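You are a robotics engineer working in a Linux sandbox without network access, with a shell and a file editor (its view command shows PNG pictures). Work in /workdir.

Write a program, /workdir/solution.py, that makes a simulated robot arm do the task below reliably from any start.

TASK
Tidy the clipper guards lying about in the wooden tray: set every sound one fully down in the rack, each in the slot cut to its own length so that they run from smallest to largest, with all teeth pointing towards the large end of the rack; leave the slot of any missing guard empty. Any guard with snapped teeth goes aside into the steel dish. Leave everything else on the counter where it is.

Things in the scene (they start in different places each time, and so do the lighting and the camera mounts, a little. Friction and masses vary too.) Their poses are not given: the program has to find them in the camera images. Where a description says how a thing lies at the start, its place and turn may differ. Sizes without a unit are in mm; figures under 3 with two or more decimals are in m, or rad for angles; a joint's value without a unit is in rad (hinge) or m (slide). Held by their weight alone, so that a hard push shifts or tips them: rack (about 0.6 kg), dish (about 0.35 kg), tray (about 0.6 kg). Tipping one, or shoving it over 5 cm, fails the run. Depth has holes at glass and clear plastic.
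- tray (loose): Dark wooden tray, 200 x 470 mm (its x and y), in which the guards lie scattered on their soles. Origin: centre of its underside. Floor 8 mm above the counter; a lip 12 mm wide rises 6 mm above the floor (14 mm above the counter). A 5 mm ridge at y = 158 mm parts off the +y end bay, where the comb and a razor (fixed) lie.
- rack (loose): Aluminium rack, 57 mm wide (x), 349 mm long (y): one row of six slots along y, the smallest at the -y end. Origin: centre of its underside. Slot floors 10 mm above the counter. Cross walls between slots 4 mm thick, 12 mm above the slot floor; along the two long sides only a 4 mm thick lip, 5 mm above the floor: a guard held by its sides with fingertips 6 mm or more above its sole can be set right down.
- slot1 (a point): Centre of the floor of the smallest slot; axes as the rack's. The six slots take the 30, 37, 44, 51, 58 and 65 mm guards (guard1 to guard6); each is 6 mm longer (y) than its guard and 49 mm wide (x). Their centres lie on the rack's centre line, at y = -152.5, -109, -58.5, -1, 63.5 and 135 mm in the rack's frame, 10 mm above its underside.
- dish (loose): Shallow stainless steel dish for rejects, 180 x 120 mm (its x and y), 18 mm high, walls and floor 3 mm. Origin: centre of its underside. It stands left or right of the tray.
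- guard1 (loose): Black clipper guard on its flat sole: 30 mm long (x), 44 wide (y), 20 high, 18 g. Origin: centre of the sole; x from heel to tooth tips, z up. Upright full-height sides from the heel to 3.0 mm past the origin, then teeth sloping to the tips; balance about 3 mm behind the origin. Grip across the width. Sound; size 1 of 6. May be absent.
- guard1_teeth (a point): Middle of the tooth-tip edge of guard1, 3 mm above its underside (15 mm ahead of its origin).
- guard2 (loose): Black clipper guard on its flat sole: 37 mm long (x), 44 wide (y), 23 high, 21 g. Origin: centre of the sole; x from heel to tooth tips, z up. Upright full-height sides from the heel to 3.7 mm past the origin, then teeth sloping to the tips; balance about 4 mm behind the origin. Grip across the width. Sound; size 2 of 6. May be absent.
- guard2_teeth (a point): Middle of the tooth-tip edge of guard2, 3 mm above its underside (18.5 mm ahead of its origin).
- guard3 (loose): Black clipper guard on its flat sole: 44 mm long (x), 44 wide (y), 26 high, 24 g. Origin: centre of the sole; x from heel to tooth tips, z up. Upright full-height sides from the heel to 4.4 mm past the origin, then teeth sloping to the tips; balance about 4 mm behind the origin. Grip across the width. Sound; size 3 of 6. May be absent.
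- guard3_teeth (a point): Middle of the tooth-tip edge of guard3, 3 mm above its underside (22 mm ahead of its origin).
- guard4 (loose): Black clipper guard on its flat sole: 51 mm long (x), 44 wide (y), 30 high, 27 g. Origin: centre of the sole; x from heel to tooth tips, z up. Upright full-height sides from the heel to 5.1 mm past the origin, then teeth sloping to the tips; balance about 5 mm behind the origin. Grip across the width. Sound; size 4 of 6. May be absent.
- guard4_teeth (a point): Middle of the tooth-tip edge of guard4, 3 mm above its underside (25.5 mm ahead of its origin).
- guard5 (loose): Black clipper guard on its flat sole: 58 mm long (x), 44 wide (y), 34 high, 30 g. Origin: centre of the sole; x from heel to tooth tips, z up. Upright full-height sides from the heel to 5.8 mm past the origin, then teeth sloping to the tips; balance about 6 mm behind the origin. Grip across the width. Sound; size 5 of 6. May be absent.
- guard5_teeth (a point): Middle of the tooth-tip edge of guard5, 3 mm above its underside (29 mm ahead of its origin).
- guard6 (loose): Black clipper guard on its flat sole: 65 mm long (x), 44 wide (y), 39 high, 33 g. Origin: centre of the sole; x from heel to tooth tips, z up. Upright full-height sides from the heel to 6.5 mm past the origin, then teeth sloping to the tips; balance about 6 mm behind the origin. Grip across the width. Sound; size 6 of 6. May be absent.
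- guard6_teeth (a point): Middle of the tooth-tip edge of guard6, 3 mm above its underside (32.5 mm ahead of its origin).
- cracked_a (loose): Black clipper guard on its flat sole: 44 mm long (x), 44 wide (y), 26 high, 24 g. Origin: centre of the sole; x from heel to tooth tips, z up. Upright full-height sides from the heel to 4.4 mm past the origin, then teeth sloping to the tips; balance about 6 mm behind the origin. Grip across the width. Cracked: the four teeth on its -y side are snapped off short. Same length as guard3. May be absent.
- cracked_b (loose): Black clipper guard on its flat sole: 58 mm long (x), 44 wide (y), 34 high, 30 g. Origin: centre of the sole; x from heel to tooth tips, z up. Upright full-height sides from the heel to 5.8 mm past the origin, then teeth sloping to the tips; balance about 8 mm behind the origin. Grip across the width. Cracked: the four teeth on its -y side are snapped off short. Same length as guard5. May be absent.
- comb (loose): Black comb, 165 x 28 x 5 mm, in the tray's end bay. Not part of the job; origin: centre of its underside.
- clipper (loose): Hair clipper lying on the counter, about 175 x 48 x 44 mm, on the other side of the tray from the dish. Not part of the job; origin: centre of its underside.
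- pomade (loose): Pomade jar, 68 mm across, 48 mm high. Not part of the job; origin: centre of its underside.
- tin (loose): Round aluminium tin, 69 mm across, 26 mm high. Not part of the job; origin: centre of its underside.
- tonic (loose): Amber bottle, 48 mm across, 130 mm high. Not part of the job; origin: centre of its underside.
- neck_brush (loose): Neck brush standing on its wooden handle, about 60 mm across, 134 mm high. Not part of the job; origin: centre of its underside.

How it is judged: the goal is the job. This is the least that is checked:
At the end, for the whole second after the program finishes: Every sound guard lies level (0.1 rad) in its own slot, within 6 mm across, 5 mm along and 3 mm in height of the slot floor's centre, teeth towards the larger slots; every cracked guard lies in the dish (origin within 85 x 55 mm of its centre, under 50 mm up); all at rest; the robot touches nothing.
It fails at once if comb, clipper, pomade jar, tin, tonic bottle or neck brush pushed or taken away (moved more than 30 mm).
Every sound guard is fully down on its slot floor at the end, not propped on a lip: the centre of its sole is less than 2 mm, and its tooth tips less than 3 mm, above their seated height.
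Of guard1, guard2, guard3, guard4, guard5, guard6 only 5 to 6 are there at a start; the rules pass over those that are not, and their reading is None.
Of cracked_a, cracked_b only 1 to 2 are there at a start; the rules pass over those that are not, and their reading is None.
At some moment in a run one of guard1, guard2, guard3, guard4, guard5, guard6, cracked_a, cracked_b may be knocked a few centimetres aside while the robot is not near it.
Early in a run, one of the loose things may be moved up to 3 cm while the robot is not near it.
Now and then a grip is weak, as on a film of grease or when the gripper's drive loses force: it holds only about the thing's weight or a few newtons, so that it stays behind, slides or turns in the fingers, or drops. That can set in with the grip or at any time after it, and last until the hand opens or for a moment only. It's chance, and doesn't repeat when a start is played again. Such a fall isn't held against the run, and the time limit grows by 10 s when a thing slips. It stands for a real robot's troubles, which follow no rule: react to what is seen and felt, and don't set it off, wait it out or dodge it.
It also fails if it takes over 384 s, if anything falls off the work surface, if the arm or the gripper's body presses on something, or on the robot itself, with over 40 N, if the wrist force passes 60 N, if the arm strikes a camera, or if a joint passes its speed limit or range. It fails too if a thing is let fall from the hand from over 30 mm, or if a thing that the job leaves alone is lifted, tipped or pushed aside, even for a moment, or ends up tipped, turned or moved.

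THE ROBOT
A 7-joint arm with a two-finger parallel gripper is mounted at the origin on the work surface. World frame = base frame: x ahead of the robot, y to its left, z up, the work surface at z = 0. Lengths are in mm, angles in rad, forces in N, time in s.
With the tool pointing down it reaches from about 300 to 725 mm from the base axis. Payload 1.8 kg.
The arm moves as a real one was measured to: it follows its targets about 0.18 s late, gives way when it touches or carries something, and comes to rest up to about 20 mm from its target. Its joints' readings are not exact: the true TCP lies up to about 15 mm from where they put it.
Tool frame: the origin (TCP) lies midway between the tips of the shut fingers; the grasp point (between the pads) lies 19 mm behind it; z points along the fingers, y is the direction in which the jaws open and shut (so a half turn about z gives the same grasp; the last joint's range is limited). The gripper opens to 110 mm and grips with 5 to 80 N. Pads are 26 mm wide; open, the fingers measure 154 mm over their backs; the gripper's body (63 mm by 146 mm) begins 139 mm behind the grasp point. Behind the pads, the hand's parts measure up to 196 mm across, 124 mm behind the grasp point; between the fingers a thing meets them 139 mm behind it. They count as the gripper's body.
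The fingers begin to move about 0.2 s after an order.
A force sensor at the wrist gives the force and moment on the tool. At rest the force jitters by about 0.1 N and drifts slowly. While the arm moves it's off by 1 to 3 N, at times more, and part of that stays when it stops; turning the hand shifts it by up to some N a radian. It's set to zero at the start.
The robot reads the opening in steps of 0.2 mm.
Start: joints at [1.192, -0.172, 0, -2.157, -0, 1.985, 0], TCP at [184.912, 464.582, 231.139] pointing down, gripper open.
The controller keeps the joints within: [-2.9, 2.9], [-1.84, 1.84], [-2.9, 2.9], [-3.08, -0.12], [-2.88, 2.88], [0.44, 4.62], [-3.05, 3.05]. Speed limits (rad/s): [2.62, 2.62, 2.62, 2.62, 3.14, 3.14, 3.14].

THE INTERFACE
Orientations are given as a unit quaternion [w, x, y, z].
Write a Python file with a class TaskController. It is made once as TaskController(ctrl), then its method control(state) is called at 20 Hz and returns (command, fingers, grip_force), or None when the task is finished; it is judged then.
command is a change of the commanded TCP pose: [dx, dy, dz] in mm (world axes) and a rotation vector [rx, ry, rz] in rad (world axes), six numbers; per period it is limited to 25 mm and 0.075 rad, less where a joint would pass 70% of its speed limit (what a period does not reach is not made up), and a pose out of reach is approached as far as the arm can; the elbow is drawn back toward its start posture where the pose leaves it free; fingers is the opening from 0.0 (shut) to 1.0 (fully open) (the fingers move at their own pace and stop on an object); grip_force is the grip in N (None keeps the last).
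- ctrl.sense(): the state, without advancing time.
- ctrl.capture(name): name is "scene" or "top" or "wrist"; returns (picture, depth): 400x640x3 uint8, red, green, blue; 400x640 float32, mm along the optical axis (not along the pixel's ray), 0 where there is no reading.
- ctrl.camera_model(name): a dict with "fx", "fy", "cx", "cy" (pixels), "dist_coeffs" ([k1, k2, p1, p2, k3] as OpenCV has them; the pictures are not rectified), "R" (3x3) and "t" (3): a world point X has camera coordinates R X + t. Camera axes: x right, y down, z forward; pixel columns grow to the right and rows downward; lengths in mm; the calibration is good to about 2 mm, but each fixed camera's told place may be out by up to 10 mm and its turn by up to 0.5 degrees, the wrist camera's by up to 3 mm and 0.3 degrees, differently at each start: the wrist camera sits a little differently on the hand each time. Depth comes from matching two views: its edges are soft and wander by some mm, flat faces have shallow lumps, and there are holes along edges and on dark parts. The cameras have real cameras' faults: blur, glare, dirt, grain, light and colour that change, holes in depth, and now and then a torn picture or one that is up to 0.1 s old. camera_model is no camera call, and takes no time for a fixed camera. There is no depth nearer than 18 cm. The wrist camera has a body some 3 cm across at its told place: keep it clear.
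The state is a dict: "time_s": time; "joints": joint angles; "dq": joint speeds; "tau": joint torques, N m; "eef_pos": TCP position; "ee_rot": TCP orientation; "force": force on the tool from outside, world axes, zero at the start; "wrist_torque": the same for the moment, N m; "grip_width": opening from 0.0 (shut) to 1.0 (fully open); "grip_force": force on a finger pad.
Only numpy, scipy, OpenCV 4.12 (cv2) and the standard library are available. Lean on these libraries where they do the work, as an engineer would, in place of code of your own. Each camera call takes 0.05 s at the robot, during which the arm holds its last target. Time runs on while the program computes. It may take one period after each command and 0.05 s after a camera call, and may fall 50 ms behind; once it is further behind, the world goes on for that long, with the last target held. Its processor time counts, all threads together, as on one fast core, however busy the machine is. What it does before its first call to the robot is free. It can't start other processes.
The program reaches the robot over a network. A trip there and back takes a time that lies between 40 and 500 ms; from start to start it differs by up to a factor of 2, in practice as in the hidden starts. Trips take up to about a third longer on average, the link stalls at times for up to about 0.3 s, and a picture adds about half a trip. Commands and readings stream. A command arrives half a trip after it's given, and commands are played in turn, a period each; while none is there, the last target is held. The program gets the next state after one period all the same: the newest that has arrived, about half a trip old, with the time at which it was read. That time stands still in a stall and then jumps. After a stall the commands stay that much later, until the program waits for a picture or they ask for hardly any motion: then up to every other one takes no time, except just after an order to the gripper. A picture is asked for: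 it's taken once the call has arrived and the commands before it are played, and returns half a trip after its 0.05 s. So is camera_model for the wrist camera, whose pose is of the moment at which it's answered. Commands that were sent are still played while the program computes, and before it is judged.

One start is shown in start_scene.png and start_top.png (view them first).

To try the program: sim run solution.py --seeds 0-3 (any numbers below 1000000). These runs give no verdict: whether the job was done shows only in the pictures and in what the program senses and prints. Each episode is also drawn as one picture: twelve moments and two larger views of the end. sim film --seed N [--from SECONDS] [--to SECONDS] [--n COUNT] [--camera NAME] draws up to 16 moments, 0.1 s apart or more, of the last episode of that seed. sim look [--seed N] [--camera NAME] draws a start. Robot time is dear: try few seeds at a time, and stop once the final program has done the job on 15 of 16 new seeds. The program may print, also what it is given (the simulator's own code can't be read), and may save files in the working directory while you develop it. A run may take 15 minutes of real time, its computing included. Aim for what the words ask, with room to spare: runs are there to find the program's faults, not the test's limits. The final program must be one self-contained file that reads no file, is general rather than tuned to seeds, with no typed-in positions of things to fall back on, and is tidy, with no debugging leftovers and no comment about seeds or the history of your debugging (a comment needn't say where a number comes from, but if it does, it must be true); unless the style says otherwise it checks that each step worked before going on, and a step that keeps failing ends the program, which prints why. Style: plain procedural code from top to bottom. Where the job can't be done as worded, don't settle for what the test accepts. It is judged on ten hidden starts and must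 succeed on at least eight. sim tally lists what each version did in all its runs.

View /workdir/start_scene.png

View /workdir/start_top.png

```bash
cd /workdir; ls -la; sim --help; sim run --help; sim film --help; sim look --help; nproc; python3 -c "import matplotlib; print(matplotlib.__version__)"
```

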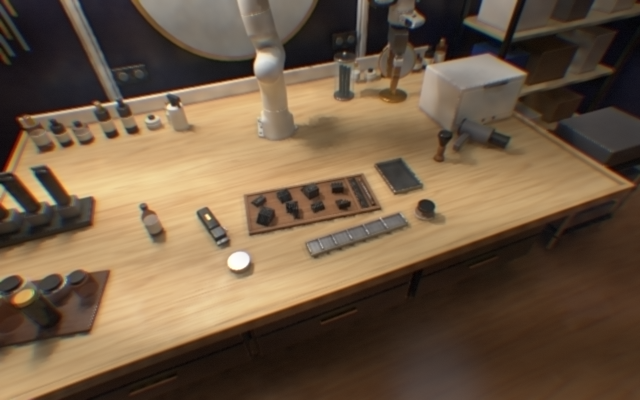

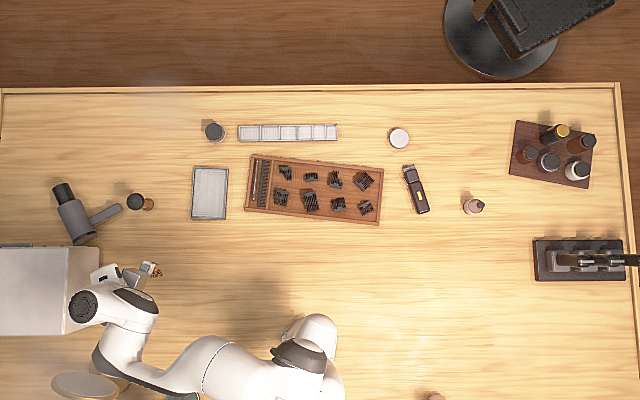

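```text
total 716
drwxr-xr-x  3 agent agent   4096 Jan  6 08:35 .
drwxr-xr-x 23 root  root    4096 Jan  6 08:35 ..
drwxr-xr-x  2 agent agent   4096 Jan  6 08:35 pics
-rw-r--r--  1 agent agent 297819 Jan  1  1970 start_scene.png
-rw-r--r--  1 agent agent 421319 Jan  1  1970 start_top.png
usage: sim [-h] {run,look,film,tally} ...

positional arguments:
  {run,look,film,tally}

options:
  -h, --help            show this help message and exit
usage: sim run [-h] [--seeds SEEDS] [--film] program

positional arguments:
  program

options:
  -h, --help     show this help message and exit
  --seeds SEEDS
  --film
usage: sim film [-h] [--seed SEED] [--from START] [--to STOP] [--n N]
                [--camera CAMERA]

options:
  -h, --help       show this help message and exit
  --seed SEED
  --from START
  --to STOP
  --n N
  --camera CAMERA
usage: sim look [-h] [--seed SEED] [--camera CAMERA]

options:
  -h, --help       show this help message and exit
  --seed SEED
  --camera CAMERA
4
Traceback (most recent call last):
  File "<string>", line 1, in <module>
    import matplotlib; print(matplotlib.__version__)
    ^^^^^^^^^^^^^^^^^
ModuleNotFoundError: No module named 'matplotlib'
```

```bash
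cd /workdir; for s in 1 2 3 4 5 6; do sim look --seed $s --camera top; done; sim look --seed 1 --camera wrist; ls pics; python3 -c "import cv2,scipy,sys;print(cv2.__version__,scipy.__version__,sys.version)"
```

```text
picture: /workdir/pics/look_1.png
picture: /workdir/pics/look_2.png
picture: /workdir/pics/look_3.png
picture: /workdir/pics/look_4.png
picture: /workdir/pics/look_5.png
picture: /workdir/pics/look_6.png
picture: /workdir/pics/look_7.png
look_1.png
look_2.png
look_3.png
look_4.png
look_5.png
look_6.png
look_7.png
4.12.0 1.16.1 3.13.15 (main, Aug  5 2026, 12:25:43) [GCC 15.3.0]
```

```bash
cd /workdir; python3 -c "
import cv2,numpy as np
I=[cv2.imread(f'pics/look_{i}.png') for i in range(1,7)]
print(I[0].shape)
cv2.imwrite('m.png',np.vstack([np.hstack(I[i:i+2]) for i in (0,2,4)]))"
```

View /workdir/m.png

View /workdir/pics/look_7.png

```text
(400, 640, 3)
```

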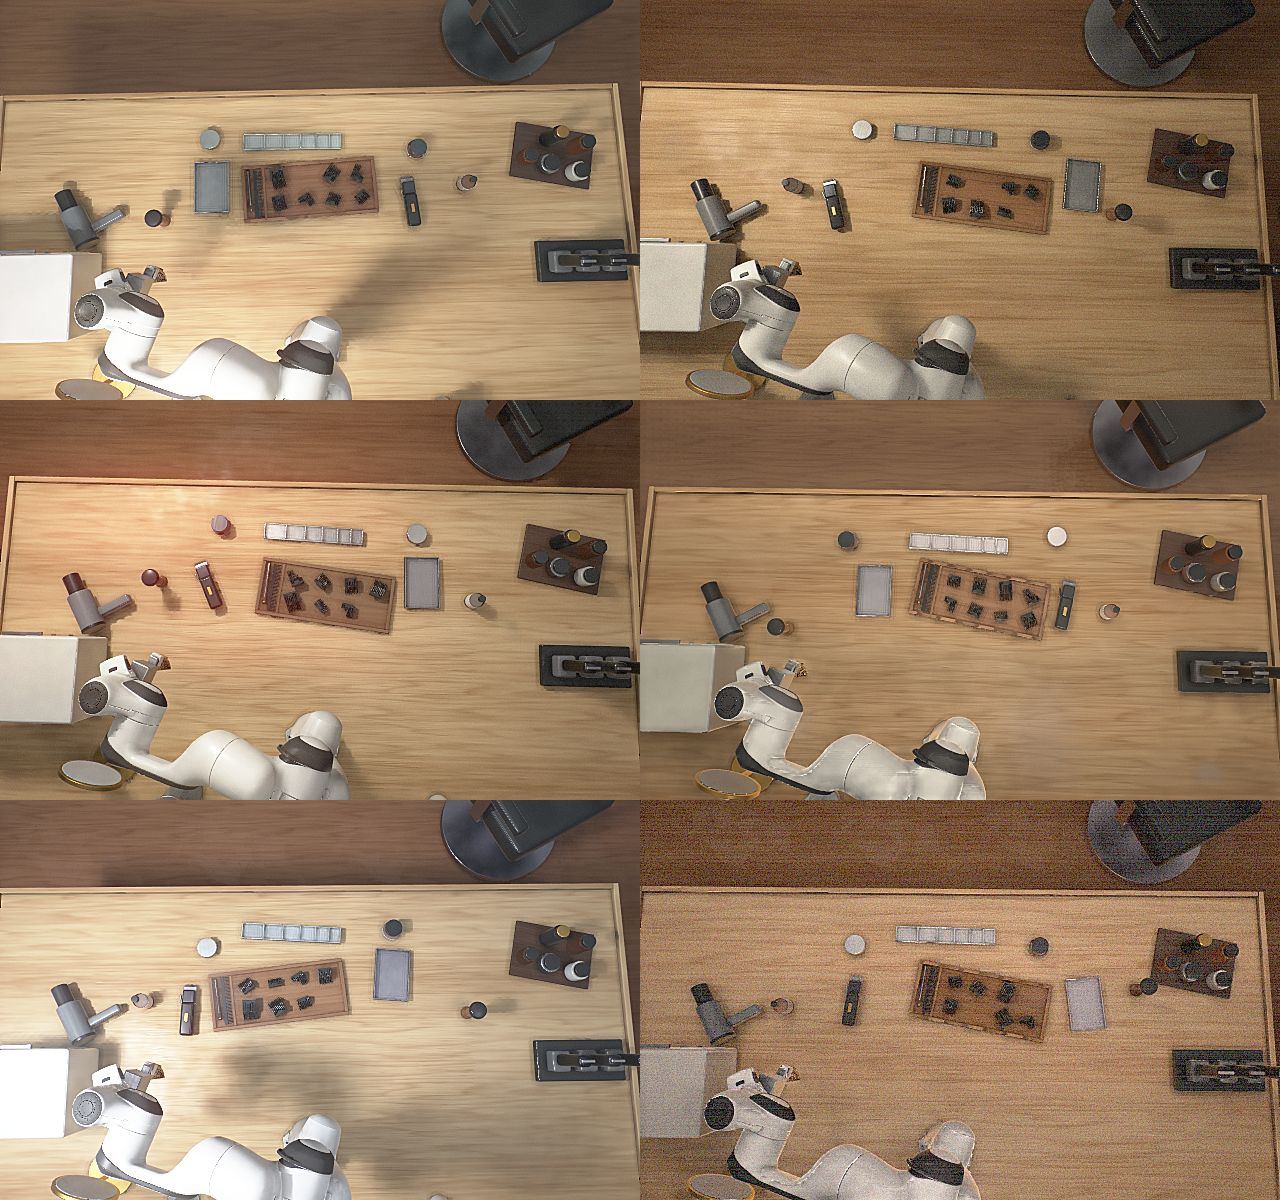

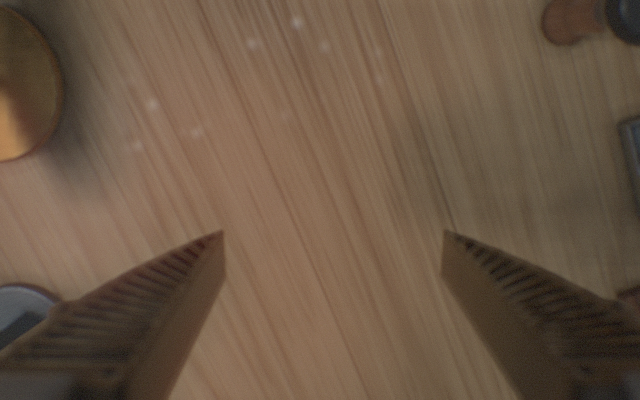

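```bash
cd /workdir; mkdir -p d; cat > ex1.py <<'E'
import numpy as np, cv2, pickle, time
from scipy.spatial.transform import Rotation as Ro
np.set_printoptions(precision=3,suppress=True,linewidth=200)
def rot(s): q=s['ee_rot']; return Ro.from_quat([q[1],q[2],q[3],q[0]])
def down(a): return Ro.from_euler('z',a)*Ro.from_euler('x',np.pi)
class TaskController:
    def __init__(s,ctrl):
        s.c=ctrl; s.g=s.run(); s.log=[]; s.shots=[]; s.f=1.0; s.started=False
    def control(s,st):
        s.st=st
        try: r=next(s.g)
        except StopIteration:
            pickle.dump((s.log,s.shots),open(f'/workdir/d/ex1_{int(time.time()*1000)%100000000}.pkl','wb')); return None
        s.log.append((dict(st),s.p.copy(),s.R.as_rotvec())); return r
    def shot(s,n):
        t0=s.c.sense()['time_s']
        im,d=s.c.capture(n); t1=s.c.sense()['time_s']; m=s.c.camera_model(n); st=s.c.sense()
        print(n,t0,t1,st['time_s'],'pos',st['eef_pos'],'cmd',s.p,'rot err',(rot(st)*s.R.inv()).as_rotvec(),'F',st['force'])
        s.shots.append((n,im,d,m,dict(st))); return m
    def move(s,p,R,v=200,w=1.0,hold=20):
        p0=s.p.copy();R0=s.R;p=np.array(p,float);rv=(R*R0.inv()).as_rotvec()
        n=int(max(np.linalg.norm(p-p0)/v,np.linalg.norm(rv)/w)*1.57*20)+4
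        for i in range(1,n+1):
            u=(1-np.cos(np.pi*i/n))/2
            pn=p0+u*(p-p0);Rn=Ro.from_rotvec(rv*u)*R0
            c=np.r_[pn-s.p,(Rn*s.R.inv()).as_rotvec()];s.p=pn;s.R=Rn
            yield c,s.f,20
        for i in range(hold): yield np.zeros(6),s.f,20
    def run(s):
        st=s.st; print(st); s.p=np.array(st['eef_pos'],float); s.R=rot(st); print(s.R.as_matrix())
        for n in ('top','scene','wrist'): m=s.shot(n); print(m, -np.array(m['R']).T@m['t'])
        Rt=s.R.as_matrix(); print('cam in tool',Rt.T@(-np.array(m['R']).T@m['t']-s.p), Rt.T@np.array(m['R']).T)
        yield from s.move([400,250,250],down(0.5),hold=0)
        for p,a in [([450,0,220],0),([450,80,130],0),([450,-80,130],0),([450,-80,70],0),([450,-80,70],1.57),([620,0,130],1.57),([620,0,60],1.57),([620,0,130],0),([480,0,130],-1.57)]:
            yield from s.move(p,down(a)); m=s.shot('wrist'); st=s.c.sense(); Rt=rot(st).as_matrix()
            print('  q',st['joints'],'cam in tool',Rt.T@(-np.array(m['R']).T@m['t']-st['eef_pos']),Ro.from_matrix(Rt.T@np.array(m['R']).T).as_rotvec())
        s.shot('top');s.shot('scene')
        for f in (0.6,0.4,0):
            s.f=f
            yield from s.move(s.p,s.R); s.shot('wrist')
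E
sim run ex1.py --seeds 1; ls d
```

```text
seed 1: ran (43.55 s, 0.17 s of it while the program computed)
  peaks (forces smoothed over 0.04 s; joint_speed as a share of its limit): {'wrist_N': 1.25, 'joint_speed': 0.3}
  printed:
    {'time_s': 0.0, 'joints': array([ 1.192, -0.169,  0.   , -2.157,  0.   ,  1.985, -0.   ]), 'dq': array([-0.001, -0.   ,  0.001,  0.   ,  0.   ,  0.   ,  0.   ]), 'tau': array([ -0.024, -27.509,  -0.163,  25.438,   0.788,   2.711,   0.018]), 'eef_pos': array([184.738, 464.151, 229.63 ]), 'ee_rot': array([ 0.001,  0.828,  0.561, -0.001]), 'force': array([0., 0., 0.]), 'wrist_torque': array([ 0.005, -0.011,  0.003]), 'grip_force': 0.0, 'grip_width': 1.0}
    [[ 0.37   0.929 -0.001]
     [ 0.929 -0.37  -0.003]
     [-0.003 -0.    -1.   ]]
    top 0.0 0.4 0.4 pos [184.738 464.157 229.64 ] cmd [184.738 464.151 229.63 ] rot err [ 0. -0. -0.] F [ 0.153  0.03  -0.047]
    {'fx': 489.59, 'fy': 489.59, 'cx': 316.41, 'cy': 177.19, 'dist_coeffs': array([0., 0., 0., 0., 0.]), 'R': array([[-0.02 , -1.   , -0.008],
           [-0.989,  0.021, -0.146],
           [ 0.147,  0.005, -0.989]]), 't': array([   5.289,  543.137, 1648.663])} [ 295.629  -13.817 1710.418]
    scene 0.4 0.8167 0.8167 pos [184.745 464.145 229.629] cmd [184.738 464.151 229.63 ] rot err [-0.  0. -0.] F [-0.075  0.136 -0.023]
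    {'fx': 352.43333333333334, 'fy': 352.43333333333334, 'cx': 319.5, 'cy': 199.5, 'dist_coeffs': array([-0.05,  0.06,  0.  ,  0.  ,  0.  ]), 'R': array([[ 0.375,  0.927,  0.01 ],
           [ 0.64 , -0.251, -0.726],
           [-0.671,  0.278, -0.687]]), 't': array([-198.318, -327.06 , 1607.28 ])} [1362.128 -345.658  868.778]
    wrist 0.8167 1.2667 1.5333 pos [184.74  464.156 229.639] cmd [184.738 464.151 229.63 ] rot err [ 0. -0.  0.] F [-0.094  0.067  0.099]
    {'fx': 462.7, 'fy': 462.66, 'cx': 318.3, 'cy': 201.79, 'dist_coeffs': array([ 0.009, -0.057,  0.   , -0.001,  0.038]), 'R': array([[ 0.929, -0.37 ,  0.001],
           [-0.359, -0.9  ,  0.248],
           [-0.091, -0.231, -0.969]]), 't': array([  9.134, 451.433, 582.281])} [206.783 543.997 451.922]
    cam in tool [  81.714   -9.044 -222.522] [[-0.001 -0.969 -0.246]
     [ 1.    -0.001  0.   ]
     [-0.001 -0.246  0.969]]
    wrist 7.2917 7.7667 8.025 pos [446.477  -1.844 221.906] cmd [450.   0. 220.] rot err [-0.014  0.005 -0.012] F [-0.556  0.223  0.029]
      q [ 0.218 -0.331 -0.196 -2.332 -0.084  2.     0.081] cam in tool [  81.713   -9.04  -222.515] [-0.195 -0.194  1.563]
    wrist 10.1083 10.5667 10.8333 pos [447.649  76.138 130.096] cmd [450.  80. 130.] rot err [-0.01   0.007  0.023] F [-0.271 -0.15  -0.088]
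      q [ 0.22  -0.194 -0.045 -2.452 -0.023  2.249  0.167] cam in tool [  81.714   -9.056 -222.517] [-0.195 -0.194  1.563]
    wrist 13.275 13.7417 14.0083 pos [446.301 -76.393 127.319] cmd [450. -80. 130.] rot err [ 0.004  0.01  -0.018] F [-0.328  0.206 -0.078]
      q [-0.029 -0.194 -0.14  -2.458 -0.032  2.255 -0.128] cam in tool [  81.716   -9.046 -222.523] [-0.195 -0.194  1.563]
    wrist 15.6583 16.1583 16.4083 pos [445.879 -80.559  68.003] cmd [450. -80.  70.] rot err [-0.012  0.012 -0.011] F [-0.561 -0.052  0.187]
      q [-0.083 -0.084 -0.089 -2.516 -0.032  2.422 -0.136] cam in tool [  81.713   -9.05  -222.515] [-0.195 -0.194  1.563]
    wrist 20.0417 20.5167 20.7917 pos [445.901 -80.416  68.042] cmd [450. -80.  70.] rot err [-0.009  0.012 -0.011] F [0.109 0.256 0.154]
      q [-0.1   -0.084 -0.073 -2.516 -0.026  2.422 -1.712] cam in tool [  81.718   -9.044 -222.517] [-0.195 -0.194  1.563]
    wrist 23.4917 23.9417 24.1917 pos [616.453  -2.055 126.436] cmd [620.   0. 130.] rot err [-0.002 -0.009  0.021] F [0.067 0.218 0.143]
      q [-0.025  0.256  0.024 -1.901 -0.009  2.166 -1.588] cam in tool [  81.724   -9.051 -222.514] [-0.195 -0.194  1.563]
    wrist 25.8583 26.35 26.6083 pos [616.419  -0.861  54.435] cmd [620.   0.  60.] rot err [0.001 0.017 0.022] F [ 0.115  0.114 -0.105]
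      q [-0.021  0.374  0.021 -1.923 -0.009  2.28  -1.588] cam in tool [  81.709   -9.044 -222.523] [-0.195 -0.194  1.563]
    wrist 30.2667 30.7833 31.0417 pos [622.113  -0.733 121.547] cmd [620.   0. 130.] rot err [-0.006 -0.011  0.021] F [-0.43   0.017  0.098]
      q [ 0.091  0.277 -0.097 -1.886  0.025  2.173 -0.036] cam in tool [  81.715   -9.063 -222.512] [-0.195 -0.194  1.563]
    wrist 34.7167 35.1833 35.4333 pos [480.478   3.659 125.911] cmd [480.   0. 130.] rot err [0.01  0.021 0.016] F [-0.613  0.503  0.419]
      q [ 0.055 -0.1   -0.053 -2.358  0.006  2.237  1.553] cam in tool [  81.703   -9.047 -222.519] [-0.195 -0.194  1.563]
    top 35.4333 35.8833 35.8833 pos [480.479   3.675 125.909] cmd [480.   0. 130.] rot err [0.01  0.021 0.016] F [-0.334  0.621  0.296]
    scene 35.8833 36.325 36.325 pos [480.464   3.674 125.896] cmd [480.   0. 130.] rot err [0.01  0.021 0.016] F [-0.577  0.365  0.489]
    wrist 37.525 37.9667 38.2167 pos [480.487   3.385 125.933] cmd [480.   0. 130.] rot err [0.009 0.021 0.016] F [-0.64   0.527  0.368]
    wrist 39.4083 39.85 40.15 pos [480.495   3.206 125.938] cmd [480.   0. 130.] rot err [0.008 0.021 0.016] F [-0.516  0.5    0.44 ]
    wrist 41.3333 41.8083 42.0833 pos [480.487   3.084 125.943] cmd [480.   0. 130.] rot err [0.008 0.021 0.016] F [-0.477  0.595  0.475]
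seed 1 drawn, picture: /workdir/pics/film_1_1.png
1 run
ex1_24891933.pkl
```

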